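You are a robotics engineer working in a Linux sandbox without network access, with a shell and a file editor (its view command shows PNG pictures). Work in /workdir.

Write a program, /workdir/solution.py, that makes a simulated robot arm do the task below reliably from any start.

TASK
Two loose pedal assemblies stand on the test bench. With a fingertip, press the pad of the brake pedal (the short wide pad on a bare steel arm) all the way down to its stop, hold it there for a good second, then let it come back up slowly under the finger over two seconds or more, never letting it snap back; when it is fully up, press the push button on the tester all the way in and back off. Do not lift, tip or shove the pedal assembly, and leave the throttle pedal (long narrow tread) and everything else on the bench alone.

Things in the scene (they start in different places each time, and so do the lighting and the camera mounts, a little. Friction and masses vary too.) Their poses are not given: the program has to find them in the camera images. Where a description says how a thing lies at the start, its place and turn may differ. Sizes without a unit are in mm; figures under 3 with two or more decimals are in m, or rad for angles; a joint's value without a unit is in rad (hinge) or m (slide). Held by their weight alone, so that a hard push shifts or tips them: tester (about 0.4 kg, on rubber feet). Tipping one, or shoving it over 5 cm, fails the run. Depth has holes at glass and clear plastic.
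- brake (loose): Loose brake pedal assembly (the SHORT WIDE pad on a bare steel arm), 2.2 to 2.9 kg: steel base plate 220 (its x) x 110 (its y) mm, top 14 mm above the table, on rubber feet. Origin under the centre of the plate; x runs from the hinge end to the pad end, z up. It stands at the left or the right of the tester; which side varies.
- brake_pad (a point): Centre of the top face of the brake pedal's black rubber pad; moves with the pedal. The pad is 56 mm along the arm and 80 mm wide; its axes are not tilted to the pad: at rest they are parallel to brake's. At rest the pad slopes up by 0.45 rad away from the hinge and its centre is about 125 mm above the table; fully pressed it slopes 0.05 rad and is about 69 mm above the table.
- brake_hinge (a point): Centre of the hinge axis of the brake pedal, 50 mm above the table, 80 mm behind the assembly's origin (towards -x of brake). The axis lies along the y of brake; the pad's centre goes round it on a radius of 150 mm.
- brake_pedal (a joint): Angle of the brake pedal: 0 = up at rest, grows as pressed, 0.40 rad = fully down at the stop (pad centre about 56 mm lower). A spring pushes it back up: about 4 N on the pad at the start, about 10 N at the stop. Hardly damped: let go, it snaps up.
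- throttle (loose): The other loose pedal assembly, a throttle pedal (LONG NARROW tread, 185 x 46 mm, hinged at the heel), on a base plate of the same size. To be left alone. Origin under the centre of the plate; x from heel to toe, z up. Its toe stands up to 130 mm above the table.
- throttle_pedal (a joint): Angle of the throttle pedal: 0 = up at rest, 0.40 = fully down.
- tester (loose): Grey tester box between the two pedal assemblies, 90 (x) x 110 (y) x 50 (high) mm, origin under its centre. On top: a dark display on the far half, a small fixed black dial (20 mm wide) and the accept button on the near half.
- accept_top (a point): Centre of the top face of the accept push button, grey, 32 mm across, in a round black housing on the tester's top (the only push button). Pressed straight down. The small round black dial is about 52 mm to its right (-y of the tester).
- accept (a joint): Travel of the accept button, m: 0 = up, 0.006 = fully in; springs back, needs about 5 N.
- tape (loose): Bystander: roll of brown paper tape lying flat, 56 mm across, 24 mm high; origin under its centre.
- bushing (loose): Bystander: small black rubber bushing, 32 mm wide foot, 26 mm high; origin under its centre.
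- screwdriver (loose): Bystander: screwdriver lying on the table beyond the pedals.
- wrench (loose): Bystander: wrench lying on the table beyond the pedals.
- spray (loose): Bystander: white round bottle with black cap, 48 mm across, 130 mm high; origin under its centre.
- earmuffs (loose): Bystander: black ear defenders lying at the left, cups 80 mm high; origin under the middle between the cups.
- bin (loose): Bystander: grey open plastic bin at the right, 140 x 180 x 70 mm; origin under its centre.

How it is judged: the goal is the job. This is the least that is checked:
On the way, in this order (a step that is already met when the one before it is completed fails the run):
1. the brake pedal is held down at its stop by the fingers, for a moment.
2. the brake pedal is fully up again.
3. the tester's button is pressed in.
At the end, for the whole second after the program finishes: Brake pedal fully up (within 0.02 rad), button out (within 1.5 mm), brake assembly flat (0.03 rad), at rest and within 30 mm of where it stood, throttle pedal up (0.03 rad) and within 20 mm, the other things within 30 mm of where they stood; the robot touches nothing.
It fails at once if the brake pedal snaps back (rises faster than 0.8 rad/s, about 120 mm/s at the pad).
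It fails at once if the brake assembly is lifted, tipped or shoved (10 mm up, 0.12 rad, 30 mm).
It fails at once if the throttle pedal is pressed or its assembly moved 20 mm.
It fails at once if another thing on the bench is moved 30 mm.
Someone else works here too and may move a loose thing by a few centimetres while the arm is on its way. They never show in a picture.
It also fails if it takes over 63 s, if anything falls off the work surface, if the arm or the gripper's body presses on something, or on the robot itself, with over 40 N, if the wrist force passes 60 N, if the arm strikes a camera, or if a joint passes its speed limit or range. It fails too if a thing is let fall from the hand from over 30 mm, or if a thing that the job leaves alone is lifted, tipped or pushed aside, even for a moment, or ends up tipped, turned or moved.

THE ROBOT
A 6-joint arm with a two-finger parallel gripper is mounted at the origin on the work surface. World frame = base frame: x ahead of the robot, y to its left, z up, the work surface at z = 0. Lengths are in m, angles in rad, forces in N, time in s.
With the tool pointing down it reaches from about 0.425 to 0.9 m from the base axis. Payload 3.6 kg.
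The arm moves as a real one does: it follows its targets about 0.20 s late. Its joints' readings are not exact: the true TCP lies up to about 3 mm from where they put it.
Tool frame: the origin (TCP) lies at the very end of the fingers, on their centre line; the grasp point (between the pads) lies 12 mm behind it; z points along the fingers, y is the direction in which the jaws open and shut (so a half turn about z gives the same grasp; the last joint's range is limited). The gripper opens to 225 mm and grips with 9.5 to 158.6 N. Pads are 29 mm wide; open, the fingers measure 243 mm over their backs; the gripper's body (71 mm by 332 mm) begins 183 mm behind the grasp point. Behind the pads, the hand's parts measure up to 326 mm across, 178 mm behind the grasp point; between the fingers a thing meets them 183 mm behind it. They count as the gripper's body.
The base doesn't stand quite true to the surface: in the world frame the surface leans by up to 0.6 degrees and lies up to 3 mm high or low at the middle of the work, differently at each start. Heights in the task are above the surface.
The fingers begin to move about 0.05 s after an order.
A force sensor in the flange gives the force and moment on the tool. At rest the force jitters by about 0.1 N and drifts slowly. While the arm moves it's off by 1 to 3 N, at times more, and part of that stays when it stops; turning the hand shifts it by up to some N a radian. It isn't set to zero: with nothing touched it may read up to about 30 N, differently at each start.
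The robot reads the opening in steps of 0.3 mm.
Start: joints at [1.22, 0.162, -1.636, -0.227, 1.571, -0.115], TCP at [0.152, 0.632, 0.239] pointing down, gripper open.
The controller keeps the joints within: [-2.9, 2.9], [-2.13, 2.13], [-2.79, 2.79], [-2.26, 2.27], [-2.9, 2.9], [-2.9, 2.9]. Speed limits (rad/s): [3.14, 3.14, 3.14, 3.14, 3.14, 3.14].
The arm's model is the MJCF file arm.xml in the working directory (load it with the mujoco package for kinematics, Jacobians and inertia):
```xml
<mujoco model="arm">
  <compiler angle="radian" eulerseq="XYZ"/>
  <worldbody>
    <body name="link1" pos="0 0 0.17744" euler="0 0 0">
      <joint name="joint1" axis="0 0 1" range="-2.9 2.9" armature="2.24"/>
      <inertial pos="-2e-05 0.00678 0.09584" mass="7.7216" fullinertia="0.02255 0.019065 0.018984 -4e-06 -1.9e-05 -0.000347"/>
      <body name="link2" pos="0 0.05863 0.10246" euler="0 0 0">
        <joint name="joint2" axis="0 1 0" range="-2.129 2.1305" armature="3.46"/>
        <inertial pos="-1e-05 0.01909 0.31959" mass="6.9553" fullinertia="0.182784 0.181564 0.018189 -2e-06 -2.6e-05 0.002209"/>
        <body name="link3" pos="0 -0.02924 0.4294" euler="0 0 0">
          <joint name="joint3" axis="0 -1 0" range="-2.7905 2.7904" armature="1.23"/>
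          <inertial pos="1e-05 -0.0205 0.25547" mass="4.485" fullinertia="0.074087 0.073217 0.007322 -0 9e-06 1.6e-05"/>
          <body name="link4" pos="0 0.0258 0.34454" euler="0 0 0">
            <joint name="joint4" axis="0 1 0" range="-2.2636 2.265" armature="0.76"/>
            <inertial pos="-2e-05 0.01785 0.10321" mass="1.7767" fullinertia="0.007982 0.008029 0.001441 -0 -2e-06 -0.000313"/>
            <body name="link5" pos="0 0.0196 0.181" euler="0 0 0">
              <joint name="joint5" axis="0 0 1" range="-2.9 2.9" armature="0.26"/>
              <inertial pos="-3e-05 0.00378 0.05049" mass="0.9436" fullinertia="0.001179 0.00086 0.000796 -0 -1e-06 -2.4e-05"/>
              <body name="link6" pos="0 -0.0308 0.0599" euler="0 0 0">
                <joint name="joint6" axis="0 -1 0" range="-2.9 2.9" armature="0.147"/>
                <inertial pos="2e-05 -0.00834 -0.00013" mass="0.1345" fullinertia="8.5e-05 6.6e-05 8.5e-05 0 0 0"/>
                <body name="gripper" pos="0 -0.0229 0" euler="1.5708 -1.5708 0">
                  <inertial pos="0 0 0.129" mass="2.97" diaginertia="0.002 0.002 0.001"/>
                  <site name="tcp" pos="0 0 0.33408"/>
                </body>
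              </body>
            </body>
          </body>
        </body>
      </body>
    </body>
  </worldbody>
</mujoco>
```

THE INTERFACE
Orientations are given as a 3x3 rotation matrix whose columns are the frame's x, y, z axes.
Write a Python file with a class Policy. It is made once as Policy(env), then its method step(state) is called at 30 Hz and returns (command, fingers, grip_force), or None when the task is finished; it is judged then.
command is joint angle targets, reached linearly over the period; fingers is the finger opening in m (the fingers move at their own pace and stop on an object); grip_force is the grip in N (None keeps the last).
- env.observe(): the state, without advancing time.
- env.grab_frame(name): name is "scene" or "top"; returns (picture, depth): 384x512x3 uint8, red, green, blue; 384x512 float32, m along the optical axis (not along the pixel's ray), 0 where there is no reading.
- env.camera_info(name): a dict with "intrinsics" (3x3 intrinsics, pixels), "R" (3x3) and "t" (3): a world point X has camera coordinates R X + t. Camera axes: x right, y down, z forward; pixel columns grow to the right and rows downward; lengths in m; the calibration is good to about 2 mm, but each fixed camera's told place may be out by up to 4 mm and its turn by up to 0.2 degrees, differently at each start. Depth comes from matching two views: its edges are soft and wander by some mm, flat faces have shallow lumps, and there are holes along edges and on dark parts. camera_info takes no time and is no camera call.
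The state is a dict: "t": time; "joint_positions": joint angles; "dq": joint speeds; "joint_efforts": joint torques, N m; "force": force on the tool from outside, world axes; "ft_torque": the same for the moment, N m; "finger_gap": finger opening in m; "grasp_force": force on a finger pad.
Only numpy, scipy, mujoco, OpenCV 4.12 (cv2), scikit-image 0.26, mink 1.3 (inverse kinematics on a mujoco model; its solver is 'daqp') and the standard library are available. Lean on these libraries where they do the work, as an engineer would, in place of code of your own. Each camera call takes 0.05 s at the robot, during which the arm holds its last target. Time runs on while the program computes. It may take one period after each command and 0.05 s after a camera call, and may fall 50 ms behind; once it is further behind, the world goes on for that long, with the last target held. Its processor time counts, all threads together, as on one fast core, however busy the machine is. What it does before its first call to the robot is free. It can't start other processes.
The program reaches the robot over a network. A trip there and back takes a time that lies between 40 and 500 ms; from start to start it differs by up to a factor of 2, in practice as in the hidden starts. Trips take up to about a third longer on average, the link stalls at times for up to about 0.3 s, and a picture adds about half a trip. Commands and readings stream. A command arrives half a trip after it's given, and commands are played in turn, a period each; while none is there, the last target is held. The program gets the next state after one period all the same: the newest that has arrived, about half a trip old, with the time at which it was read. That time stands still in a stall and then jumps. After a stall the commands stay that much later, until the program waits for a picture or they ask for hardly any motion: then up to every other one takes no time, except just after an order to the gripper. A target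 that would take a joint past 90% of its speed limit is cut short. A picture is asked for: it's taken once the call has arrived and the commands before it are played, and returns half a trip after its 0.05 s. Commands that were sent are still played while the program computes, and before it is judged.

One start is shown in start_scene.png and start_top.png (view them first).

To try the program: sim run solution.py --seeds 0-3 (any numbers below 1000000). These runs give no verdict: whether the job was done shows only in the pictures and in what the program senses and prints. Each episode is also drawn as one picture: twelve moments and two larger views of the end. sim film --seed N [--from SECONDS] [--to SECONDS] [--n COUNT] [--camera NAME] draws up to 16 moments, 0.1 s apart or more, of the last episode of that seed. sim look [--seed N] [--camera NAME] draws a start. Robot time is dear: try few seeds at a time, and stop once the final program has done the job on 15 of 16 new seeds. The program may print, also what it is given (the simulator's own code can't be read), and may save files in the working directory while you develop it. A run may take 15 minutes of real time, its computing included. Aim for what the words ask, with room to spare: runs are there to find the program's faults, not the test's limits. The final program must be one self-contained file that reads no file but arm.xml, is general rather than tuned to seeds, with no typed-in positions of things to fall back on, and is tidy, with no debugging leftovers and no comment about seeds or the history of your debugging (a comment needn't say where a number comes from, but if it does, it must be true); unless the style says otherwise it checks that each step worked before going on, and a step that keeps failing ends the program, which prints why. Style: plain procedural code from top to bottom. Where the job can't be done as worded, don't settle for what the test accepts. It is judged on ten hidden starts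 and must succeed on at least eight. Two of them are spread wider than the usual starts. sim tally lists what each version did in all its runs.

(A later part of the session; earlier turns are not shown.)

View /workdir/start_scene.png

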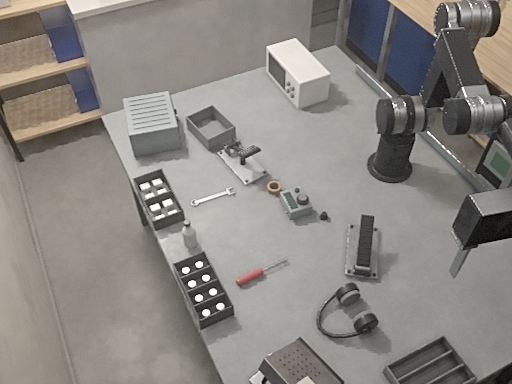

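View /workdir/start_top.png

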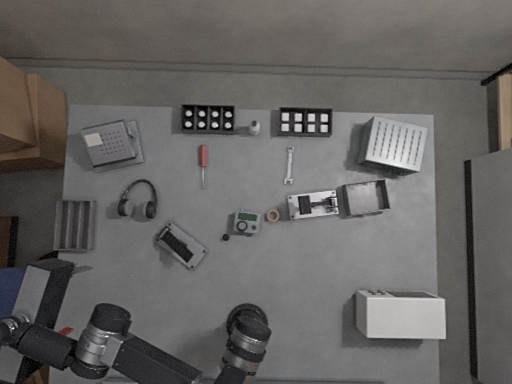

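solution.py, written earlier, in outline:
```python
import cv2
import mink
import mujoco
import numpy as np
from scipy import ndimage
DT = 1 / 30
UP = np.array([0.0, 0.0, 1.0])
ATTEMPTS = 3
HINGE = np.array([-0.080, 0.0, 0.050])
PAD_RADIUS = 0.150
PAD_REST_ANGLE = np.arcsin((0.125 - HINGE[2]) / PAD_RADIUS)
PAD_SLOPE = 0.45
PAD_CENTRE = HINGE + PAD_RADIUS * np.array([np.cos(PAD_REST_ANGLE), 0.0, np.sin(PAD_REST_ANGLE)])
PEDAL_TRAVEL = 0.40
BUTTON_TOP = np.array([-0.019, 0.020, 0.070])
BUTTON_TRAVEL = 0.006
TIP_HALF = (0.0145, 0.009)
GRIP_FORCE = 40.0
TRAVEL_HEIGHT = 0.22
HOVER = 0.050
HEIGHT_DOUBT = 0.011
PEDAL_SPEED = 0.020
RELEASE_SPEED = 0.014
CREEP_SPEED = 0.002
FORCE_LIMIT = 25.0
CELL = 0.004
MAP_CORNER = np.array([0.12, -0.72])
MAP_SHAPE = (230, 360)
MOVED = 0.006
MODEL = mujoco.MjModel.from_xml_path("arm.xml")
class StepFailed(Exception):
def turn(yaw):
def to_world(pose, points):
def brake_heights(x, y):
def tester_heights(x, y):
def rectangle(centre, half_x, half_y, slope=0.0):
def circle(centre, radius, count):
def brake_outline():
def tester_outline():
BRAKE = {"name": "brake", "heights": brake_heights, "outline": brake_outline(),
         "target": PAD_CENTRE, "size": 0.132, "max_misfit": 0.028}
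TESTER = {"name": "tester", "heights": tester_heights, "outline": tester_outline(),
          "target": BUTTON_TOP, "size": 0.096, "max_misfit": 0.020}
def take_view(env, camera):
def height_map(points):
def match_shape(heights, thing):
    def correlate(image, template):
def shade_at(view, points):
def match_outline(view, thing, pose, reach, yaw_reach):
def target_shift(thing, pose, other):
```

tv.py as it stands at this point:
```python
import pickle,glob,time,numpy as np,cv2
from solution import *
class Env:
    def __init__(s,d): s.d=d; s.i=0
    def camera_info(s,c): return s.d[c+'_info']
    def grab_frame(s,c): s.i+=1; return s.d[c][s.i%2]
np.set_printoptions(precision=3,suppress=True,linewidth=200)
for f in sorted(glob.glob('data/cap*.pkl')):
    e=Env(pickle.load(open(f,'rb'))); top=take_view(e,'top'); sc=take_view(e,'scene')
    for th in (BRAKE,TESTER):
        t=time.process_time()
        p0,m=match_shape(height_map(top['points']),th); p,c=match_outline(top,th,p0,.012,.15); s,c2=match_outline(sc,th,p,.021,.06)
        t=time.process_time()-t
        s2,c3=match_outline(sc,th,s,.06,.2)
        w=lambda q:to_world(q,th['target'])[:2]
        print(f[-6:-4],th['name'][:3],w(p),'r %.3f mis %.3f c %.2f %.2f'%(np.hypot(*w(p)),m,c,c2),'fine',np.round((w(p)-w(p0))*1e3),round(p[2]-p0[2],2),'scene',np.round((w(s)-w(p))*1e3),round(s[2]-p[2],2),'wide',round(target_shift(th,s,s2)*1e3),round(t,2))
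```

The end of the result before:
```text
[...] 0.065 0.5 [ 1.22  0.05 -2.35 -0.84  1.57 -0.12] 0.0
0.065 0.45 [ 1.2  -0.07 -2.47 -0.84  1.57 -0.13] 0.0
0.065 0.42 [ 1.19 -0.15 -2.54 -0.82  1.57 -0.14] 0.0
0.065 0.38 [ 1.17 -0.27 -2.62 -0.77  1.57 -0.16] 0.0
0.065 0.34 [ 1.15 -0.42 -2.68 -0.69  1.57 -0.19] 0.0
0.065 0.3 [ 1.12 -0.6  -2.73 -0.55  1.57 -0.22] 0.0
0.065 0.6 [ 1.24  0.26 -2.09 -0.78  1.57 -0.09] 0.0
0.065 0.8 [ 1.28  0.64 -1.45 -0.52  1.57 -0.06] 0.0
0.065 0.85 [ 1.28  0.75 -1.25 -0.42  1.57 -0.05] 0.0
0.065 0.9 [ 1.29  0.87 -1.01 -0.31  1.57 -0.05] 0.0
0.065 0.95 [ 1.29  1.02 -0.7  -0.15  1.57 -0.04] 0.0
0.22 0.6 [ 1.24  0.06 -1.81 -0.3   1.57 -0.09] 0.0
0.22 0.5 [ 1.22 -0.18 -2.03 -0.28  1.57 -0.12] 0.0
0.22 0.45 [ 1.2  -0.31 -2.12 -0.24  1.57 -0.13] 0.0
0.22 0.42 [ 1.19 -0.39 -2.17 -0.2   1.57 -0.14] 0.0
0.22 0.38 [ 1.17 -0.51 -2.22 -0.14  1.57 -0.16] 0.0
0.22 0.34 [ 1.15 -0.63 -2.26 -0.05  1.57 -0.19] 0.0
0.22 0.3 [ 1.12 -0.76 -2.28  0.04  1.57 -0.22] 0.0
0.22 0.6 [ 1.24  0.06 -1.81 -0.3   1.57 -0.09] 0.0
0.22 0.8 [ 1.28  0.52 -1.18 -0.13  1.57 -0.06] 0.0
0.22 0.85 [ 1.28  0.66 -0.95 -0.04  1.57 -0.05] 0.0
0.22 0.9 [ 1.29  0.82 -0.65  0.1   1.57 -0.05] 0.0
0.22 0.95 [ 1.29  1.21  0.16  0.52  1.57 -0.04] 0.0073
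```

```bash
cd /workdir; cat >> solution.py <<'E'


def still_there(scene, thing, found):
    """Whether the scene camera sees the thing just where it saw it before."""
    pose, contrast = match_outline(scene, thing, found["scene_pose"], 0.060, 0.2)
    return (target_shift(thing, pose, found["scene_pose"]) < MOVED
            and abs(pose[2] - found["scene_pose"][2]) < 0.15
            and contrast > 0.6 * found["scene_contrast"])


# ---------------------------------------------------------------- motion

def make_robot(env, state):
    """The newest state, the commanded tip position and hand yaw, and the kinematics."""
    configuration = mink.Configuration(MODEL, np.array(state["joint_positions"]))
    frame = configuration.get_transform_frame_to_world("tcp", "site").as_matrix()
    tip, yaw = frame[:3, 3], np.arctan2(frame[1, 1], frame[0, 1])
    return {"env": env, "state": state, "tip": tip, "yaw": yaw, "home": (tip, yaw),
            "configuration": configuration, "data": mujoco.MjData(MODEL),
            "task": mink.FrameTask("tcp", "site", 1.0, 1.0, lm_damping=1e-3),
            "limits": [mink.ConfigurationLimit(MODEL)]}


def measured_tip(robot):
    robot["data"].qpos[:] = robot["state"]["joint_positions"]
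    mujoco.mj_kinematics(MODEL, robot["data"])
    return robot["data"].site("tcp").xpos.copy()


def aim(robot, tip, yaw):
    """Joint target with the tool pointing down at tip and its y axis along yaw."""
    rotation = turn(yaw) @ np.array([[0.0, 1.0, 0.0], [1.0, 0.0, 0.0], [0.0, 0.0, -1.0]])
    task, configuration = robot["task"], robot["configuration"]
    task.set_target(mink.SE3.from_rotation_and_translation(mink.SO3.from_matrix(rotation), tip))
    for _ in range(3):
        velocity = mink.solve_ik(configuration, [task], 1.0, "daqp", 1e-8, limits=robot["limits"])
        configuration.integrate_inplace(velocity, 1.0)
    robot["tip"], robot["yaw"] = tip, yaw
    return configuration.q


def ease(duration):
    """Smooth fractions up to 1, one per period."""
    n = max(2, int(np.ceil(duration / DT)))
    return (1 - np.cos(np.pi * np.arange(1, n + 1) / n)) / 2


def move(robot, tip, yaw, speed):
    """Move the tip there at about this mean speed, sweeping round the base rather than past it."""
    start = np.r_[np.hypot(*robot["tip"][:2]), np.arctan2(*robot["tip"][1::-1]),
                  robot["tip"][2], robot["yaw"]]
    end = np.r_[np.hypot(*tip[:2]), np.arctan2(*tip[1::-1]), tip[2], yaw]
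    duration = max(np.linalg.norm(tip - robot["tip"]) / speed, abs(yaw - robot["yaw"]) / 1.0, 0.5)
    for s in ease(duration):
        radius, azimuth, z, hand = start + s * (end - start)
        yield aim(robot, np.array([radius * np.cos(azimuth), radius * np.sin(azimuth), z]), hand)


def travel(robot, tip, yaw):
    """Go up, across and down to a point."""
    if robot["tip"][2] < TRAVEL_HEIGHT - 0.001:
        yield from move(robot, np.r_[robot["tip"][:2], TRAVEL_HEIGHT], robot["yaw"], 0.15)
    yield from move(robot, np.r_[tip[:2], max(tip[2], TRAVEL_HEIGHT)], yaw, 0.30)
    if tip[2] < TRAVEL_HEIGHT:
        yield from move(robot, tip, yaw, 0.12)
    yield from settle(robot)


def hold(robot, duration):
    """Stand still for this long by the robot's clock; returns the upward forces read meanwhile."""
    end = robot["state"]["t"] + duration
    forces = []
    while robot["state"]["t"] < end:
        yield robot["configuration"].q
        forces.append(robot["state"]["force"][2])
    return np.array(forces)


def settle(robot):
    """Wait until the arm has caught up with its commands; returns the upward force at rest."""
    deadline = robot["state"]["t"] + 2.0
    yield from hold(robot, 0.2)
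    while robot["state"]["t"] < deadline:
        if (abs(robot["state"]["dq"]).max() < 0.008
                and np.linalg.norm(measured_tip(robot) - robot["tip"]) < 0.002):
            break
        yield robot["configuration"].q
    return np.mean((yield from hold(robot, 0.15)))


def hand_yaw(robot, tip, yaw):
    """Of yaw and its half turn, the one that leaves the last joint nearest its middle."""
    home_tip, home_yaw = robot["home"]
    neutral = home_yaw + np.arctan2(*tip[1::-1]) - np.arctan2(*home_tip[1::-1])
    return neutral + (yaw - neutral + np.pi / 2) % np.pi - np.pi / 2


def broadside_yaw(robot, tip):
    """The hand yaw at which the long gripper body hides least from the scene camera."""
    info = robot["env"].camera_info("scene")
    towards = -info["R"].T @ info["t"] - tip
    return np.arctan2(towards[1], towards[0]) + np.pi / 2


# ---------------------------------------------------------------- pressing
# A stroke is a function from the depth below the expected first touch to the tip position.

def follow(robot, stroke, start, end, speed, zero):
    """Move along a stroke, stopping early at a hard contact; returns the depth reached."""
    depth = start
    for s in ease(abs(end - start) / speed):
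        if end > start and robot["state"]["force"][2] - zero > FORCE_LIMIT:
            break
        depth = start + s * (end - start)
        yield aim(robot, stroke(depth), robot["yaw"])
    return depth


def creep(robot, stroke, depth, end, force):
    """Go slowly along a stroke until the upward force reaches this value; returns the depth."""
    while depth < end and robot["state"]["force"][2] < force:
        depth += CREEP_SPEED * DT
        yield aim(robot, stroke(depth), robot["yaw"])
    return depth


def pedal_stroke(pose, edge):
    """Straight down to the pad, then round the hinge with it.

    The pad slopes, so it is touched by the edge of the fingertips that lies this far ahead of the
    TCP. That edge is kept on the pad's centre.
    """
    def stroke(depth):
        z = PAD_CENTRE[2] - depth
        rise = min(z, PAD_CENTRE[2]) - HINGE[2]
        x = HINGE[0] + np.sqrt(PAD_RADIUS ** 2 - rise ** 2)
        return to_world(pose, np.array([x - edge, 0.0, z]))
    return stroke


def plan_pedal(robot, pose):
    """The stroke and the hand yaw: square to the pedal, as near broadside as can be."""
    pad = to_world(pose, PAD_CENTRE)
    crosswise = abs(np.cos(pose[2] - broadside_yaw(robot, pad))) < np.sqrt(0.5)
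    yaw = pose[2] + np.pi / 2 * crosswise
    return pedal_stroke(pose, TIP_HALF[0 if crosswise else 1]), hand_yaw(robot, pad, yaw)


def plan_button(robot, pose):
    top = to_world(pose, BUTTON_TOP)
    return (lambda depth: top - depth * UP), hand_yaw(robot, top, broadside_yaw(robot, top))


def press_pedal(robot, stroke):
    full = PAD_CENTRE[2] - HINGE[2] - PAD_RADIUS * np.sin(PAD_REST_ANGLE - PEDAL_TRAVEL)
    zero = yield from settle(robot)
    depth = yield from follow(robot, stroke, -HOVER, -HEIGHT_DOUBT, 0.05, zero)
    depth = yield from follow(robot, stroke, depth, full - HEIGHT_DOUBT, PEDAL_SPEED, zero)
    spring = yield from settle(robot)
    depth = yield from creep(robot, stroke, depth, full + HEIGHT_DOUBT, spring + 7)
    held = yield from hold(robot, 2.0)
    print('pedal', spring - zero, depth - full, held.max() - zero, held[-1] - zero)
    depth = yield from follow(robot, stroke, depth, -HEIGHT_DOUBT - 0.005, RELEASE_SPEED, zero)
    yield from follow(robot, stroke, depth, -HOVER, 0.05, zero)
    print('after', (yield from settle(robot)) - zero)


def press_button(robot, stroke):
    zero = yield from settle(robot)
    depth = yield from follow(robot, stroke, -HOVER, -HEIGHT_DOUBT, 0.05, zero)
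    zero = yield from settle(robot)
    depth = yield from creep(robot, stroke, depth, BUTTON_TRAVEL + HEIGHT_DOUBT, zero + 11)
    held = yield from hold(robot, 1.0)
    print('button', depth, held.max() - zero, held[-1] - zero)
    yield from follow(robot, stroke, depth, -HOVER, 0.04, zero)


def job(robot):
    env = robot["env"]
    top, scene = take_view(env, "top"), take_view(env, "scene")
    for thing, plan, press in ((BRAKE, plan_pedal, press_pedal), (TESTER, plan_button, press_button)):
        found = locate(top, scene, thing)
        stroke, yaw = plan(robot, found["pose"])
        yield from travel(robot, stroke(-HOVER), yaw)
        ok = still_there(take_view(env, "scene"), thing, found)
        print(thing["name"], found, ok)
        if not ok:
            return
        yield from press(robot, stroke)
    yield from settle(robot)


class Policy:
    def __init__(self, env):
        self.robot = make_robot(env, env.observe())
        self.job = job(self.robot)

    def step(self, state):
        self.robot["state"] = state
        target = next(self.job, None)
        return None if target is None else (target, 0.0, GRIP_FORCE)
E
cat > devtail.py <<'E'

import pickle as _pk, os as _os
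_P=Policy; _mo=match_outline
def match_outline(view,thing,pose,a,b):
    p,c=_mo(view,thing,pose,a,b)
    if a>.05: print('  check',thing['name'],np.round((to_world(p,thing['target'])-to_world(pose,thing['target']))[:2]*1e3),round(p[2]-pose[2],2),round(c,2))
    return p,c
class _Env:
    def __init__(s,e): s.e=e; s.frames=[]
    def observe(s): return s.e.observe()
    def camera_info(s,c): return s.e.camera_info(c)
    def grab_frame(s,c):
        f=s.e.grab_frame(c); s.frames.append((s.e.observe()['t'],c,f)); return f
class Policy(_P):
    def __init__(s,env):
        s.e=_Env(env); s.log=[]; _P.__init__(s,s.e)
    def step(s,st):
        r=_P.step(s,st)
        s.log.append(np.r_[st['t'],s.robot['tip'],measured_tip(s.robot),st['force'],st['finger_gap'],abs(st['dq']).max(),st['ft_torque'],st['joint_positions']])
        if r is None:
            tag='%06d'%(int(abs(s.e.camera_info('top')['t'][0])*1e8)%10**6)
            _pk.dump(dict(log=np.array(s.log),frames=s.e.frames,info={c:s.e.camera_info(c) for c in ('top','scene')}),open(f'/workdir/data/run{tag}.p','wb')); print('log',tag)
        return r
E
cat solution.py devtail.py > dev.py; sim run dev.py --seeds 0-1
```

```text
seed 0: ran (39.95 s, 0.58 s of it while the program computed)
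  peaks (forces smoothed over 0.04 s; joint_speed as a share of its limit): {'wrist_N': 28.78, 'joint_speed': 0.32}
  printed:
      check brake [1. 0.] 0.01 0.76
    brake {'pose': array([ 0.43996646,  0.3111706 , -3.17825932]), 'scene_pose': array([ 0.4279975 ,  0.31350097, -3.15159265]), 'scene_contrast': np.float64(0.9261665148663024)} True
    pedal 9.94283250431848 -0.0018000000000000585 26.668937066602417 26.51099230821942
    after -0.3138521193137329
      check tester [0. 0.] 0.0 0.65
    tester {'pose': array([ 0.6445871 , -0.06073615, -0.32573252]), 'scene_pose': array([ 0.63141999, -0.06181293, -0.33239918]), 'scene_contrast': np.float64(0.7099775487481726)} True
    button 0.002533333333333297 19.03784455501725 19.03784455501725
    log 480194
seed 1: ran (42.86 s, 0.56 s of it while the program computed)
  peaks (forces smoothed over 0.04 s; joint_speed as a share of its limit): {'wrist_N': 24.97, 'joint_speed': 0.26}
  printed:
      check brake [1. 3.] 0.03 0.85
    brake {'pose': array([ 0.56571143, -0.246807  , -0.82090454]), 'scene_pose': array([ 0.57569722, -0.24091309, -0.84757121]), 'scene_contrast': np.float64(0.8846272966864601)} True
    pedal 8.39922466896255 0.002399999999999916 20.816659534577028 20.800467841430663
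    after -0.7450411584926426
      check tester [ 0. -1.] 0.01 0.72
    tester {'pose': array([0.61994254, 0.06147073, 0.27277284]), 'scene_pose': array([0.62645808, 0.06068921, 0.23943951]), 'scene_contrast': np.float64(0.6961355433788083)} True
    button 0.004933333333333291 15.155453141189966 15.055689880449002
    log 718446
seed 0 drawn, picture: /workdir/pics/film_18_0.png
seed 1 drawn, picture: /workdir/pics/film_18_1.png
2 run
```

```bash
cd /workdir; cat > plot.py <<'E'
import pickle,sys,numpy as np,cv2
def panel(xs,ys,title,W=900,H=330):
    im=np.full((H,W,3),255,np.uint8); x0=min(x.min() for x in xs);x1=max(x.max() for x in xs);y0=min(y.min() for y in ys);y1=max(y.max() for y in ys)
    fx=lambda x:45+(x-x0)/(x1-x0)*(W-55); fy=lambda y:H-20-(y-y0)/(y1-y0)*(H-40)
    for v in np.linspace(x0,x1,9): cv2.line(im,(int(fx(v)),20),(int(fx(v)),H-20),(225,)*3); cv2.putText(im,'%.1f'%v,(int(fx(v))-18,H-5),0,.4,(0,0,0))
    for v in np.linspace(y0,y1,7): cv2.line(im,(45,int(fy(v))),(W-10,int(fy(v))),(225,)*3); cv2.putText(im,'%.1f'%v,(2,int(fy(v))+4),0,.4,(0,0,0))
    for x,y,c in zip(xs,ys,[(200,0,0),(0,0,220),(0,150,0)]): cv2.polylines(im,[np.c_[fx(x),fy(y)].astype(np.int32)],False,c,1,cv2.LINE_AA)
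    cv2.putText(im,title,(50,14),0,.5,(0,0,0)); return im
rows=[]
for tag in sys.argv[1:]:
    L=pickle.load(open(f'data/run{tag}.p','rb'))['log']; t=L[:,0]; F=L[:,7:10]-L[0,7:10]
    rows.append(np.hstack([panel([t,t],[np.minimum(L[:,3],.19)*1e3,np.minimum(L[:,6],.19)*1e3],tag+' z cmd/meas'),panel([t]*3,[F[:,2],F[:,0],F[:,1]],'Fz Fx Fy')]))
    low=L[:,6]<.145; d=np.linalg.norm(L[:,4:6]-L[-1,4:6],axis=1)
    a=low&(d>.03); b=(L[:,6]<.09)&(d<.03)
    if a.any() and b.any(): rows.append(np.hstack([panel([L[a,6]*1e3],[F[a,2]],'pedal Fz vs z'),panel([L[b,6]*1e3,L[b,3]*1e3],[F[b,2]]*2,'button Fz vs z meas, cmd')]))
cv2.imwrite('pics/plot.png',np.vstack(rows))
E
python plot.py 480194 718446
```

View /workdir/pics/plot.png

View /workdir/pics/film_18_0.png

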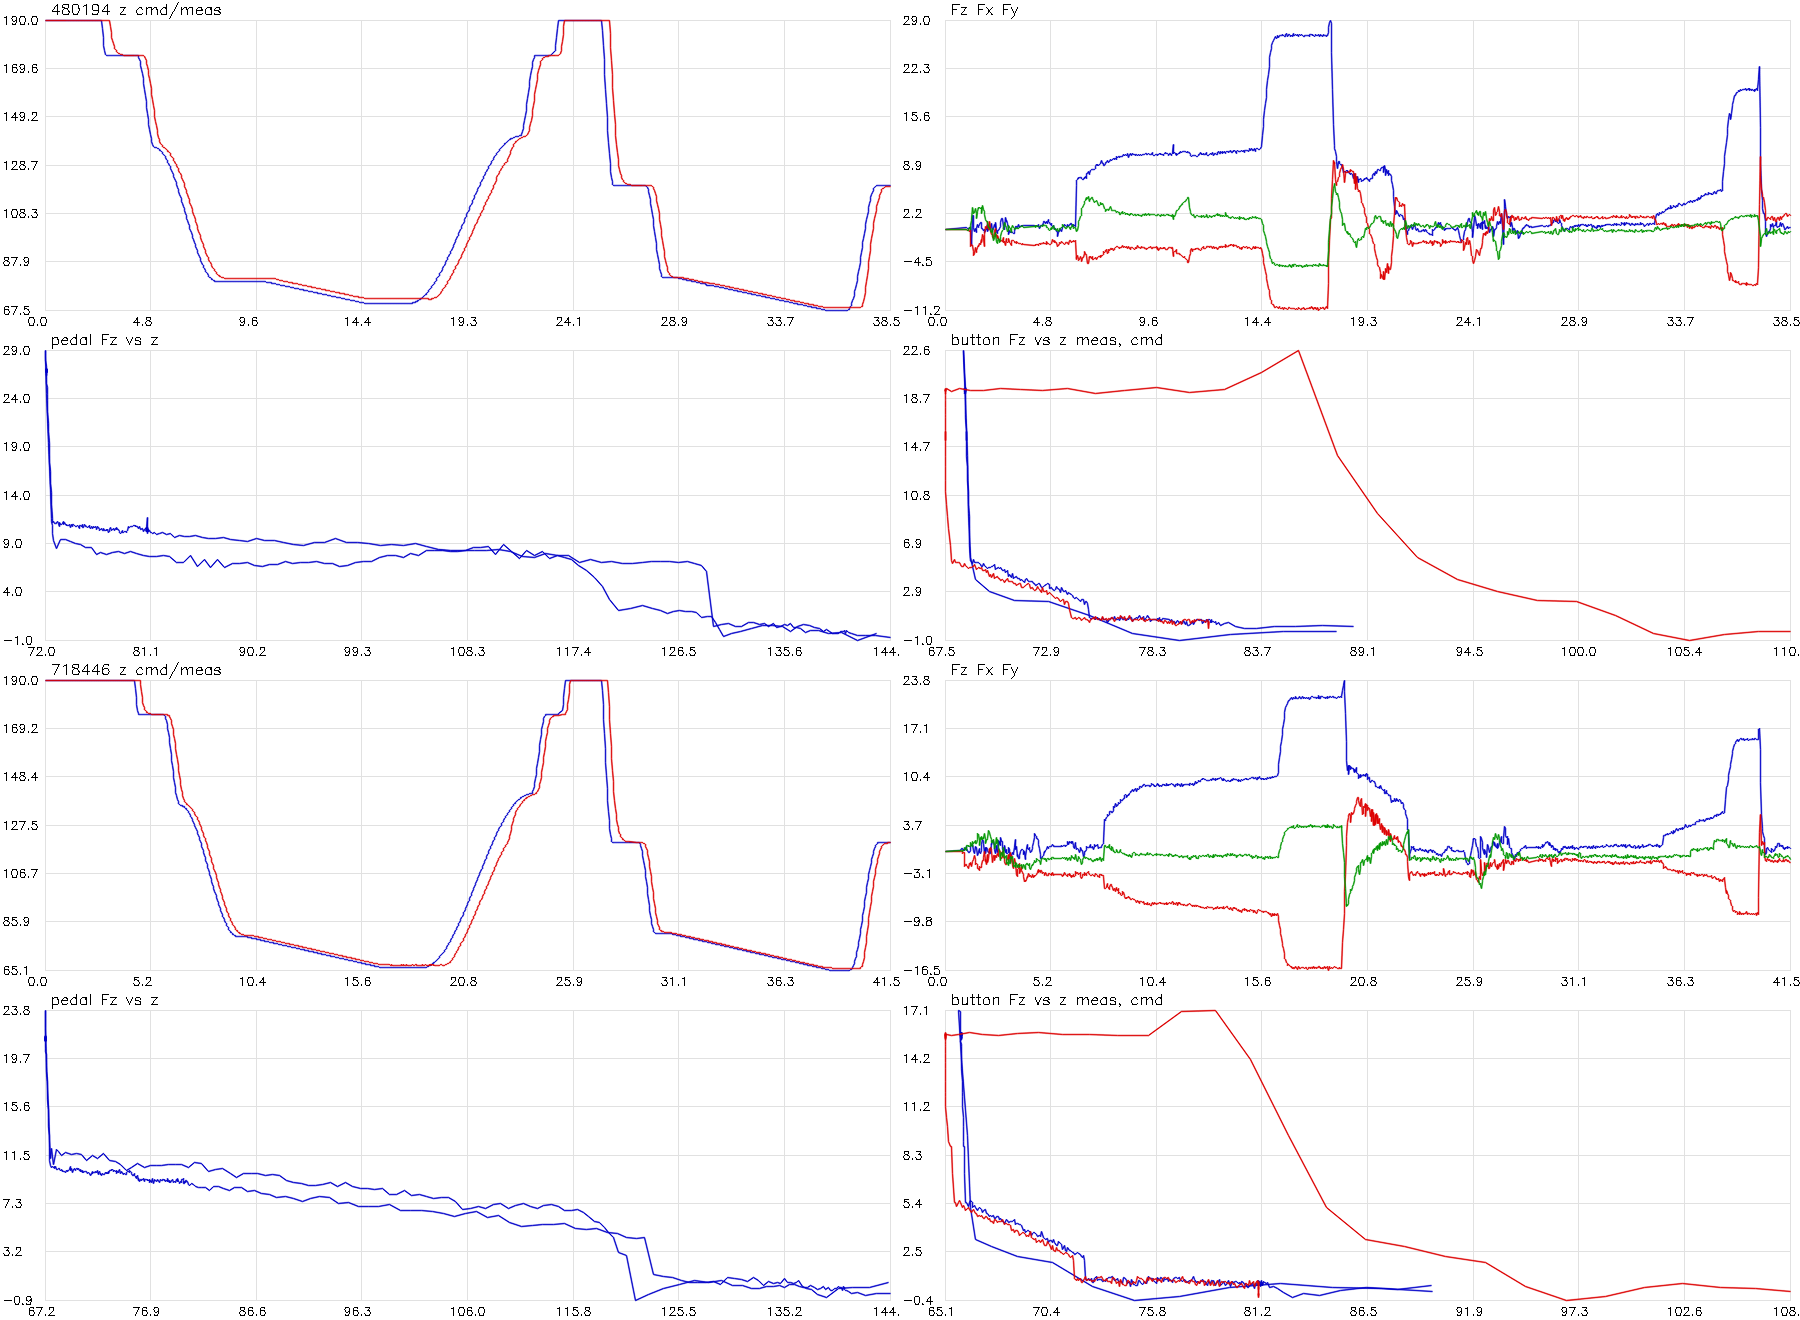

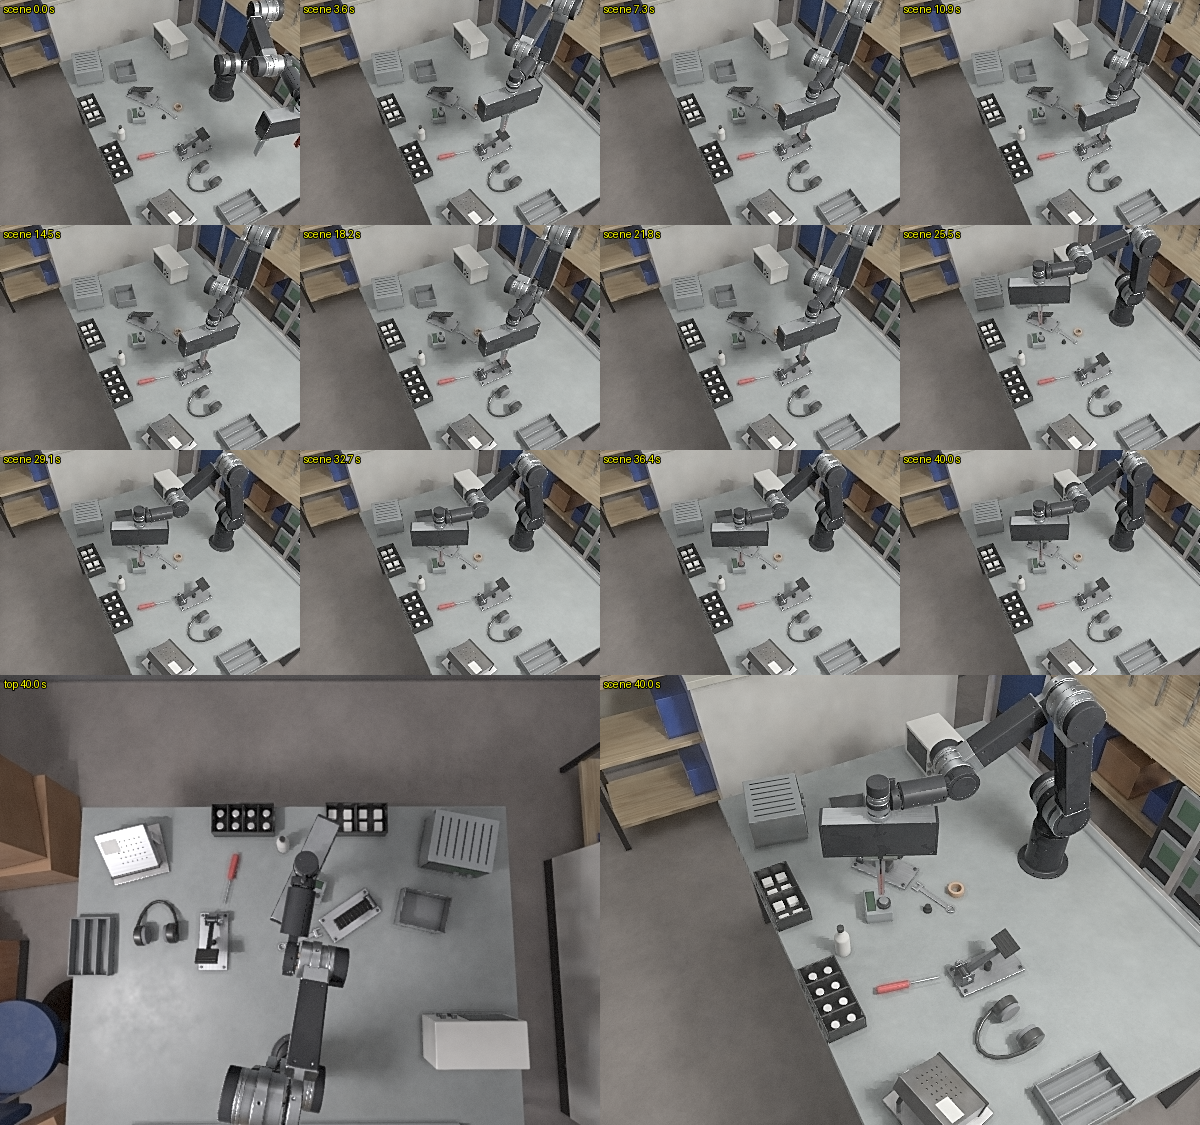

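```bash
cd /workdir; cat > det.py <<'E'
import pickle,sys,numpy as np
np.set_printoptions(precision=1,suppress=True,linewidth=200)
tag,yaw,t0,t1,k=sys.argv[1],*map(float,sys.argv[2:])
L=pickle.load(open(f'data/run{tag}.p','rb'))['log']; c,s=np.cos(yaw),np.sin(yaw); R=np.array([[c,-s,0],[s,c,0],[0,0,1]])
i0=np.argmax((L[:,6]<.15)); o=np.r_[L[i0,1:3],0]; F0=L[i0-10:i0,7:10].mean(0)
for r in L[(L[:,0]>t0)&(L[:,0]<t1)][::int(k)]: print('%.2f'%r[0],(r[1:4]-o)@R*1e3,(r[4:7]-o)@R*1e3,(r[7:10]-F0)@R)
E
python det.py 480194 -3.178 5.5 16 8; echo; python det.py 480194 -3.178 17 22 2;echo;  python det.py 718446 -.821 19 24 3
```

```text
5.51 [  0.    0.  131.8] [ -0.1  -0.1 135.5] [ 0.  -0.  -0.1]
5.78 [  0.    0.  126.4] [ -0.   -0.  132.4] [-0.1 -0.1  0.1]
6.04 [  3.1  -0.  119.4] [ -0.3  -0.2 127.9] [1.8 0.3 6.2]
6.31 [  7.   -0.  111.4] [  0.8   0.4 121.6] [ 2.1 -3.1  6.2]
6.58 [ 10.4  -0.  103.1] [  3.5   1.3 114.1] [ 2.  -3.7  6.9]
6.84 [13.1 -0.  95.2] [  6.9   1.3 105.9] [ 2.2 -3.7  7.7]
7.11 [15.1 -0.  88.3] [ 9.7  1.3 97.9] [ 2.1 -3.5  8.4]
7.38 [16.4 -0.  83.2] [11.7  1.3 90.9] [ 1.  -2.6  8.6]
7.64 [17.  -0.  80.2] [13.   1.2 85.5] [ 0.9 -2.4  8.9]
7.91 [17.2 -0.  79.5] [13.8  1.2 82.2] [ 0.7 -2.2  9.4]
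8.18 [17.2 -0.  79.5] [14.   1.2 81. ] [ 0.5 -2.2  9.5]
8.44 [17.2 -0.  79.5] [14.   1.2 80.8] [ 0.9 -2.   9.6]
8.71 [17.2 -0.  79.5] [14.   1.2 80.8] [ 0.7 -1.8  9.6]
8.97 [17.2 -0.  79.5] [14.   1.2 80.8] [ 0.7 -1.6  9.6]
9.24 [17.2 -0.  79.5] [14.   1.2 80.8] [ 0.8 -1.9  9.6]
9.51 [17.2 -0.  79.5] [14.   1.2 80.8] [ 0.7 -2.   9.5]
9.78 [17.2 -0.  79.5] [14.   1.2 80.8] [ 0.9 -1.8  9.8]
10.04 [17.2 -0.  79.4] [14.   1.2 80.8] [ 0.9 -1.8  9.8]
10.31 [17.3 -0.  78.9] [14.   1.2 80.8] [ 0.8 -1.7  9.5]
10.57 [17.4 -0.  78.4] [14.1  1.2 80.4] [ 1.5 -2.5  9.8]
10.84 [17.5 -0.  77.8] [14.2  1.2 79.8] [ 2.  -3.4 10. ]
11.11 [17.6 -0.  77.3] [14.2  1.3 79.3] [ 2.9 -4.2 10. ]
11.38 [17.7 -0.  76.8] [14.4  1.2 78.7] [ 1.  -1.5  9.4]
11.64 [17.8 -0.  76.2] [14.5  1.2 78.2] [ 1.1 -1.6  9.9]
11.91 [17.9 -0.  75.7] [14.6  1.2 77.7] [ 0.7 -1.6  9.9]
12.18 [18.  -0.  75.2] [14.7  1.2 77.1] [ 0.5 -1.5  9.6]
12.44 [18.1 -0.  74.6] [14.7  1.2 76.6] [ 0.9 -2.   9.9]
12.71 [18.1 -0.  74.1] [14.8  1.2 76.1] [ 0.5 -1.7 10. ]
12.97 [18.2 -0.  73.6] [14.9  1.2 75.6] [ 0.4 -1.5 10. ]
13.24 [18.3 -0.  73. ] [15.   1.2 75. ] [ 0.5 -1.4 10.1]
13.51 [18.4 -0.  72.5] [15.   1.2 74.5] [ 0.7 -1.5 10.2]
13.78 [18.5 -0.  72. ] [15.1  1.2 74. ] [ 0.6 -1.3 10.2]
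14.04 [18.6 -0.  71.4] [15.2  1.2 73.5] [ 0.8 -1.6 10.3]
14.31 [18.6 -0.  70.9] [15.3  1.2 72.9] [ 0.7 -1.4 10.4]
14.57 [18.7 -0.  70.4] [15.3  1.1 72.5] [ 3.3  0.8 15.7]
14.84 [18.7 -0.  70.3] [15.2  1.  72.2] [ 7.6  4.5 23.7]
15.11 [18.7 -0.  70.3] [15.2  1.  72.2] [ 8.6  5.3 25.7]
15.38 [18.7 -0.  70.3] [15.2  1.  72.1] [ 8.8  5.4 26.1]
15.64 [18.7 -0.  70.3] [15.2  1.  72.2] [ 8.9  5.6 26.1]
15.91 [18.7 -0.  70.3] [15.2  1.  72.2] [ 9.   5.3 26.1]

17.01 [18.6 -0.  71.4] [15.2  1.  72.2] [ 8.8  5.5 26.1]
17.07 [18.5 -0.  71.8] [15.2  1.  72.2] [ 9.   5.2 26. ]
17.14 [18.4 -0.  72.2] [15.2  1.  72.2] [ 8.8  5.3 26.2]
17.21 [18.4 -0.  72.7] [15.2  1.  72.2] [ 8.7  5.5 26. ]
17.27 [18.3 -0.  73.3] [15.2  1.  72.2] [ 8.8  5.3 26.1]
17.34 [18.2 -0.  73.9] [15.2  1.  72.2] [ 8.8  5.5 26.2]
17.41 [18.1 -0.  74.6] [15.2  1.  72.2] [ 8.7  5.4 26.1]
17.48 [18.  -0.  75.3] [15.3  1.1 72.1] [ 5.5  3.3 26.6]
17.54 [17.8 -0.  76. ] [15.4  1.1 72.1] [-0.3  0.2 28. ]
17.61 [17.7 -0.  76.9] [15.4  1.2 72.1] [-3.4 -2.2 27.7]
17.68 [17.5 -0.  77.7] [15.5  1.2 72.3] [-8.6 -4.5 18.7]
17.74 [17.3 -0.  78.7] [15.7  1.3 72.6] [-10.7  -6.5  10.9]
17.81 [17.1 -0.  79.6] [16.2  1.7 72.7] [-8.6 -5.4 10.1]
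17.88 [16.9 -0.  80.6] [16.7  2.  72.8] [-8.3 -5.   8.6]
17.94 [16.7 -0.  81.7] [16.8  2.1 73.4] [-9.  -4.5  8.7]
18.01 [16.5 -0.  82.8] [16.7  2.1 74.2] [-9.5 -3.3  8.4]
18.07 [16.2 -0.  83.9] [16.6  2.  75.1] [-10.4  -2.4   8.2]
18.14 [15.9 -0.  85.1] [16.5  2.  76. ] [-10.9  -0.8   7.9]
18.21 [15.6 -0.  86.3] [16.6  2.  76.8] [-8.4 -1.   7.3]
18.27 [15.3 -0.  87.5] [16.5  2.  77.8] [-9.9 -0.   7.3]
18.34 [15.  -0.  88.8] [16.3  2.  78.8] [-9.8  0.3  7.2]
18.41 [14.6 -0.  90.1] [16.1  2.  79.9] [-9.9  0.4  7.2]
18.48 [14.3 -0.  91.4] [15.9  2.  81.1] [-10.2   0.7   6.9]
18.54 [13.9 -0.  92.8] [15.7  2.  82.2] [-10.    0.9   7. ]
18.61 [13.4 -0.  94.2] [15.5  1.9 83.4] [-9.9  1.3  6.3]
18.68 [13.  -0.  95.6] [15.3  1.9 84.6] [-8.2  1.6  7.1]
18.74 [12.6 -0.  97. ] [15.2  1.8 85.7] [-7.5  1.8  6.7]
18.81 [12.1 -0.  98.4] [15.1  1.8 86.9] [-7.5  1.3  6.6]
18.88 [11.6 -0.  99.8] [14.8  1.8 88.1] [-7.1  1.3  6.1]
18.94 [ 11.1  -0.  101.3] [14.5  1.8 89.4] [-6.9  1.2  6.3]
19.01 [ 10.5  -0.  102.7] [14.1  1.9 90.7] [-5.7  1.1  5.9]
19.07 [ 10.   -0.  104.2] [13.8  1.9 92. ] [-5.1  1.   6.1]
19.14 [  9.4  -0.  105.6] [13.4  1.9 93.3] [-4.2  0.5  6.2]
19.21 [  8.8  -0.  107.1] [13.   1.9 94.7] [-3.5 -0.   6.3]
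19.27 [  8.2  -0.  108.6] [12.6  1.9 96. ] [-2.7 -0.2  6.2]
19.34 [  7.6  -0.  110. ] [12.1  1.9 97.4] [-1.9 -0.2  5.9]
19.41 [  6.9  -0.  111.5] [11.7  1.9 98.7] [-1.2 -0.4  6.3]
19.48 [  6.3  -0.  112.9] [ 11.2   1.9 100.1] [-0.5 -0.7  6.4]
19.54 [  5.6  -0.  114.3] [ 10.7   1.9 101.4] [ 0.1 -0.9  7. ]
19.61 [  4.9  -0.  115.7] [ 10.2   1.9 102.8] [ 0.9 -1.6  6.8]
19.68 [  4.2  -0.  117.1] [  9.7   1.9 104.2] [ 2.1 -1.4  7.1]
19.74 [  3.5  -0.  118.5] [  9.2   1.9 105.5] [ 3.1 -1.3  7.5]
19.81 [  2.8  -0.  119.8] [  8.6   1.9 106.8] [ 3.5 -1.5  7.4]
19.88 [  2.1  -0.  121.2] [  8.    1.9 108.2] [ 4.9 -1.4  7.6]
19.94 [  1.4  -0.  122.5] [  7.5   1.9 109.5] [ 4.8 -0.9  7.9]
20.01 [  0.7  -0.  123.7] [  6.9   1.9 110.8] [ 4.  -0.8  7.1]
20.07 [  0.  -0. 125.] [  6.1   1.9 112.1] [ 3.9 -0.9  7.4]
20.14 [  0.    0.  126.2] [  5.4   1.9 113.4] [ 4.1 -0.3  7.5]
20.21 [  0.    0.  127.4] [  4.7   1.9 114.8] [ 4.3 -0.5  7.5]
20.27 [  0.    0.  128.5] [  4.    1.9 116. ] [ 3.7 -0.1  7. ]
20.34 [  0.    0.  129.6] [  3.4   1.9 117.3] [ 2.8 -0.3  6.6]
20.41 [  0.    0.  130.6] [  2.9   1.8 118.6] [ 0.9 -0.6  5.4]
20.48 [  0.    0.  131.7] [  2.4   1.8 119.9] [-2.5 -0.2  3.8]
20.54 [  0.    0.  132.6] [  2.    1.8 121.3] [-6.3  0.2  1.3]
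20.61 [  0.    0.  133.5] [  1.5   1.7 123.3] [-6.4  0.9  1.9]
20.68 [  0.    0.  134.4] [  1.2   1.5 124.9] [-5.7  0.6  1.4]
20.74 [  0.    0.  135.2] [  1.1   1.5 126.1] [-5.1  0.1  1.2]
20.81 [  0.   0. 136.] [  1.1   1.5 127.1] [-5.  -0.1  1.2]
20.88 [  0.    0.  136.7] [  1.2   1.5 128. ] [-5.4 -0.1  1.1]
20.94 [  0.    0.  137.4] [  1.2   1.5 128.9] [-5.2 -0.1  0.8]
21.01 [  0.   0. 138.] [  1.3   1.5 129.7] [-2.2 -1.2  0.1]
21.07 [  0.    0.  138.6] [  1.8   1.8 130.4] [-0.  -0.1 -1.4]
21.14 [  0.    0.  139.1] [  1.7   1.8 131.8] [ 0.2 -0.4 -0.8]
21.21 [  0.    0.  139.5] [  1.1   1.4 133.7] [-0.1 -0.1 -0.2]
21.27 [  0.    0.  139.9] [  0.6   1.1 135.4] [-0.1 -0.6 -0.3]
21.34 [  0.    0.  140.2] [  0.3   0.9 136.7] [ 0.  -0.3 -0.3]
21.41 [  0.    0.  140.5] [  0.1   0.7 137.7] [ 0.1 -0.8 -0.2]
21.48 [  0.    0.  140.7] [ -0.1   0.6 138.5] [ 0.1 -0.4 -0.6]
21.54 [  0.    0.  140.9] [ -0.2   0.6 139.2] [ 0.1 -0.4 -0.7]
21.61 [  0.   0. 141.] [ -0.1   0.3 139.7] [ 0.1 -0.6 -1. ]
21.68 [  0.   0. 141.] [ -0.1   0.2 140.1] [-0.  -0.2 -1.1]
21.74 [  0.    0.  141.8] [ -0.1   0.2 140.4] [-0.  -0.3 -0.9]
21.81 [  0.   0. 144.] [ -0.1   0.2 140.6] [-0.1 -0.4 -0.9]
21.88 [  0.    0.  147.4] [ -0.1   0.2 140.8] [-0.  -0.1 -1.1]
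21.94 [  0.    0.  151.8] [ -0.1   0.2 141. ] [-0.1 -0.5 -0.9]

19.03 [19.   0.  67.7] [20.  -0.1 67.2] [-12.   -6.8  20.9]
19.13 [19.   0.  68.4] [20.  -0.2 67.2] [-12.   -6.3  20.8]
19.23 [18.9  0.  69.2] [20.  -0.2 67.2] [-11.9  -6.5  20.5]
19.33 [18.7  0.  70.1] [20.  -0.2 67.2] [-12.   -6.7  20.9]
19.43 [18.6  0.  71.2] [20.  -0.2 67.2] [-12.1  -6.6  20.8]
19.53 [18.4  0.  72.3] [19.9 -0.2 67.2] [-7.8 -5.5 21.7]
19.63 [18.2  0.  73.6] [19.8 -0.2 67.2] [ 0.3 -3.5 21.6]
19.73 [18.  0. 75.] [19.5 -0.3 67.6] [ 8.4 -0.6 12. ]
19.83 [17.8  0.  76.4] [18.7 -0.4 68. ] [ 9.9  2.1 10. ]
19.93 [17.5  0.  78. ] [17.9 -0.6 68.7] [ 8.2  2.3 10.8]
20.03 [17.1  0.  79.6] [17.7 -0.7 70. ] [ 8.7  3.6 10.9]
20.13 [16.8  0.  81.4] [17.5 -0.7 71.5] [ 8.3  4.9 10.7]
20.23 [16.4  0.  83.2] [17.2 -0.7 73.1] [ 8.   6.5 10.4]
20.33 [15.9  0.  85. ] [16.8 -0.8 74.6] [8.2 6.4 9.5]
20.43 [15.5  0.  87. ] [16.4 -0.9 76.3] [7.5 7.  9.7]
20.53 [14.9  0.  89. ] [15.9 -1.1 77.9] [6.4 5.6 9.9]
20.63 [14.4  0.  91. ] [15.5 -1.2 79.7] [ 7.   7.1 10. ]
20.73 [13.8  0.  93.1] [14.9 -1.3 81.6] [ 6.3  7.3 10.1]
20.83 [13.1  0.  95.2] [14.4 -1.4 83.5] [6.3 6.7 9.6]
20.93 [12.4  0.  97.4] [13.8 -1.5 85.5] [6.1 6.8 9.3]
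21.03 [11.7  0.  99.5] [13.1 -1.7 87.4] [3.8 5.9 9. ]
21.13 [ 10.9   0.  101.7] [12.4 -1.9 89.4] [4.9 6.9 8.6]
21.23 [ 10.1   0.  103.9] [11.6 -2.1 91.4] [4.1 5.9 8.2]
21.33 [  9.2   0.  106.1] [10.8 -2.3 93.4] [3.9 7.1 8.4]
21.43 [  8.3   0.  108.3] [10.  -2.5 95.5] [3.6 6.4 8.1]
21.53 [  7.4   0.  110.4] [ 9.1 -2.7 97.5] [2.9 6.  7.8]
21.63 [  6.4   0.  112.6] [ 8.2 -3.  99.5] [2.9 5.6 7.4]
21.73 [  5.4   0.  114.7] [  7.3  -3.2 101.6] [2.5 5.4 7.4]
21.83 [  4.4   0.  116.8] [  6.3  -3.5 103.6] [1.9 5.7 7.2]
21.93 [  3.4   0.  118.8] [  5.4  -3.8 105.6] [1.5 5.6 6.2]
22.03 [  2.3   0.  120.8] [  4.4  -3.7 107.7] [1.9 4.9 6.2]
22.13 [  1.3   0.  122.7] [  3.5  -3.7 109.8] [2.2 4.9 6.2]
22.23 [  0.3   0.  124.5] [  2.5  -3.7 111.8] [2.7 4.8 6.4]
22.33 [  0.    0.  126.3] [  1.4  -3.7 113.7] [2.4 4.  6.5]
22.43 [  0.   0. 128.] [  0.4  -3.8 115.6] [2.2 3.5 6. ]
22.53 [  0.    0.  129.6] [ -0.4  -3.8 117.2] [1.  3.9 5.5]
22.63 [  0.    0.  131.2] [ -1.1  -3.8 118.6] [-0.3  4.   4.6]
22.73 [  0.    0.  132.6] [ -1.7  -3.8 119.9] [-1.3  3.7  2.4]
22.83 [  0.    0.  133.9] [ -2.   -3.4 122.7] [ 0.1 -0.2 -1.1]
22.93 [  0.    0.  135.2] [ -1.   -2.2 127. ] [0.3 0.4 0.1]
23.03 [  0.    0.  136.3] [ -0.5  -1.2 130.4] [-0.1  0.  -0.4]
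23.13 [  0.    0.  137.3] [ -0.2  -0.5 132.9] [ 0.1 -0.2 -0.6]
23.23 [  0.    0.  138.2] [ -0.2  -0.2 134.7] [ 0.4  0.1 -0.4]
23.33 [  0.   0. 139.] [ -0.1   0.  136.2] [-0.1 -0.2 -0.2]
23.43 [  0.    0.  139.6] [ -0.1   0.1 137.3] [ 0.   0.  -0.5]
23.53 [  0.    0.  140.1] [ -0.1   0.1 138.2] [ 0.1 -0.  -0.7]
23.63 [  0.    0.  140.5] [ -0.    0.1 139. ] [ 0.1 -0.2 -0.7]
23.73 [  0.    0.  140.8] [ -0.    0.1 139.6] [ 0.1 -0.  -0.7]
23.83 [  0.   0. 141.] [ -0.    0.1 140.1] [ 0.5 -0.1 -0.5]
23.93 [  0.    0.  141.2] [ -0.    0.1 140.5] [ 0.3 -0.  -0.8]
```

```bash
cd /workdir; cat > margin.py <<'E'
import pickle,glob,numpy as np
from solution import *
exec(open('tv.py').read().split('np.set_print')[0])
for f in sorted(glob.glob('data/cap*.pkl')):
    e=Env(pickle.load(open(f,'rb'))); top=take_view(e,'top'); s=f[-6:-4]
    for th in (BRAKE,TESTER):
        H=height_map(top['points']); p,m=match_shape(H,th)
        X,Y=np.mgrid[:230,:360]*CELL+MAP_CORNER[:,None,None]
        H2=H.copy(); H2[np.hypot(X-p[0],Y-p[1])<th['size']]=0
        p2,m2=match_shape(H2,th); c2=match_outline(top,th,p2,.012,.15)[1]
        fl=match_outline(top,th,p+[0,0,np.pi],.012,.15)[1]
        s+=' | %s %.4f next %.4f at %s c %.2f flip c %.2f'%(th['name'],m,m2,p2[:2].round(2),c2,fl)
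    print(s)
L=pickle.load(open('data/run480194.p','rb'))['log']; print(L[:120:8,[0,10]].round(3).T)
E
python margin.py
```

```text
00 | brake 0.0187 next 0.0324 at [0.32 0.38] c 0.48 flip c 0.27 | tester 0.0121 next 0.0237 at [ 0.53 -0.21] c 0.18 flip c 0.28
01 | brake 0.0177 next 0.0310 at [ 0.51 -0.29] c 0.46 flip c 0.38 | tester 0.0118 next 0.0226 at [0.58 0.16] c 0.16 flip c 0.30
02 | brake 0.0184 next 0.0310 at [0.45 0.52] c 0.33 flip c 0.45 | tester 0.0122 next 0.0238 at [0.46 0.57] c 0.32 flip c 0.30
03 | brake 0.0146 next 0.0302 at [ 0.56 -0.16] c 0.74 flip c 0.25 | tester 0.0125 next 0.0239 at [0.5  0.32] c 0.12 flip c 0.30
04 | brake 0.0178 next 0.0309 at [ 0.43 -0.15] c 0.76 flip c 0.23 | tester 0.0117 next 0.0230 at [0.5  0.48] c 0.19 flip c 0.32
05 | brake 0.0162 next 0.0313 at [0.26 0.58] c 0.22 flip c 0.21 | tester 0.0121 next 0.0240 at [ 0.48 -0.27] c 0.17 flip c 0.26
06 | brake 0.0159 next 0.0316 at [ 0.39 -0.2 ] c 0.42 flip c 0.33 | tester 0.0122 next 0.0243 at [0.48 0.12] c 0.22 flip c 0.31
07 | brake 0.0165 next 0.0315 at [ 0.71 -0.03] c 0.40 flip c 0.33 | tester 0.0121 next 0.0231 at [0.48 0.35] c 0.20 flip c 0.29
08 | brake 0.0160 next 0.0306 at [0.44 0.51] c 0.38 flip c 0.55 | tester 0.0118 next 0.0241 at [0.44 0.57] c 0.17 flip c 0.29
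09 | brake 0.0181 next 0.0311 at [ 0.55 -0.28] c 0.47 flip c 0.24 | tester 0.0129 next 0.0238 at [0.48 0.51] c 0.13 flip c 0.29
10 | brake 0.0171 next 0.0294 at [0.49 0.54] c 0.23 flip c 0.45 | tester 0.0130 next 0.0236 at [0.49 0.25] c 0.22 flip c 0.29
11 | brake 0.0184 next 0.0296 at [0.45 0.56] c 0.21 flip c 0.40 | tester 0.0120 next 0.0232 at [0.45 0.62] c 0.23 flip c 0.29
12 | brake 0.0176 next 0.0295 at [0.44 0.53] c 0.32 flip c 0.04 | tester 0.0124 next 0.0231 at [0.44 0.58] c 0.23 flip c 0.28
13 | brake 0.0190 next 0.0312 at [ 0.57 -0.29] c 0.48 flip c 0.08 | tester 0.0119 next 0.0245 at [0.9  0.12] c 0.31 flip c 0.32
14 | brake 0.0148 next 0.0293 at [ 0.5  -0.39] c 0.72 flip c 0.39 | tester 0.0124 next 0.0233 at [0.48 0.25] c 0.29 flip c 0.24
15 | brake 0.0140 next 0.0322 at [0.45 0.58] c 0.26 flip c 0.52 | tester 0.0128 next 0.0235 at [0.89 0.24] c 0.45 flip c 0.27
[[0.000e+00 1.217e+00 1.483e+00 1.750e+00 2.017e+00 2.283e+00 2.550e+00
  2.817e+00 3.083e+00 3.350e+00 4.075e+00 4.342e+00 4.608e+00 4.875e+00
  5.142e+00]
 [2.250e-01 2.130e-01 1.780e-01 1.420e-01 1.060e-01 7.000e-02 3.400e-02
  2.000e-03 1.000e-03 1.000e-03 1.000e-03 1.000e-03 1.000e-03 1.000e-03
  1.000e-03]]
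```

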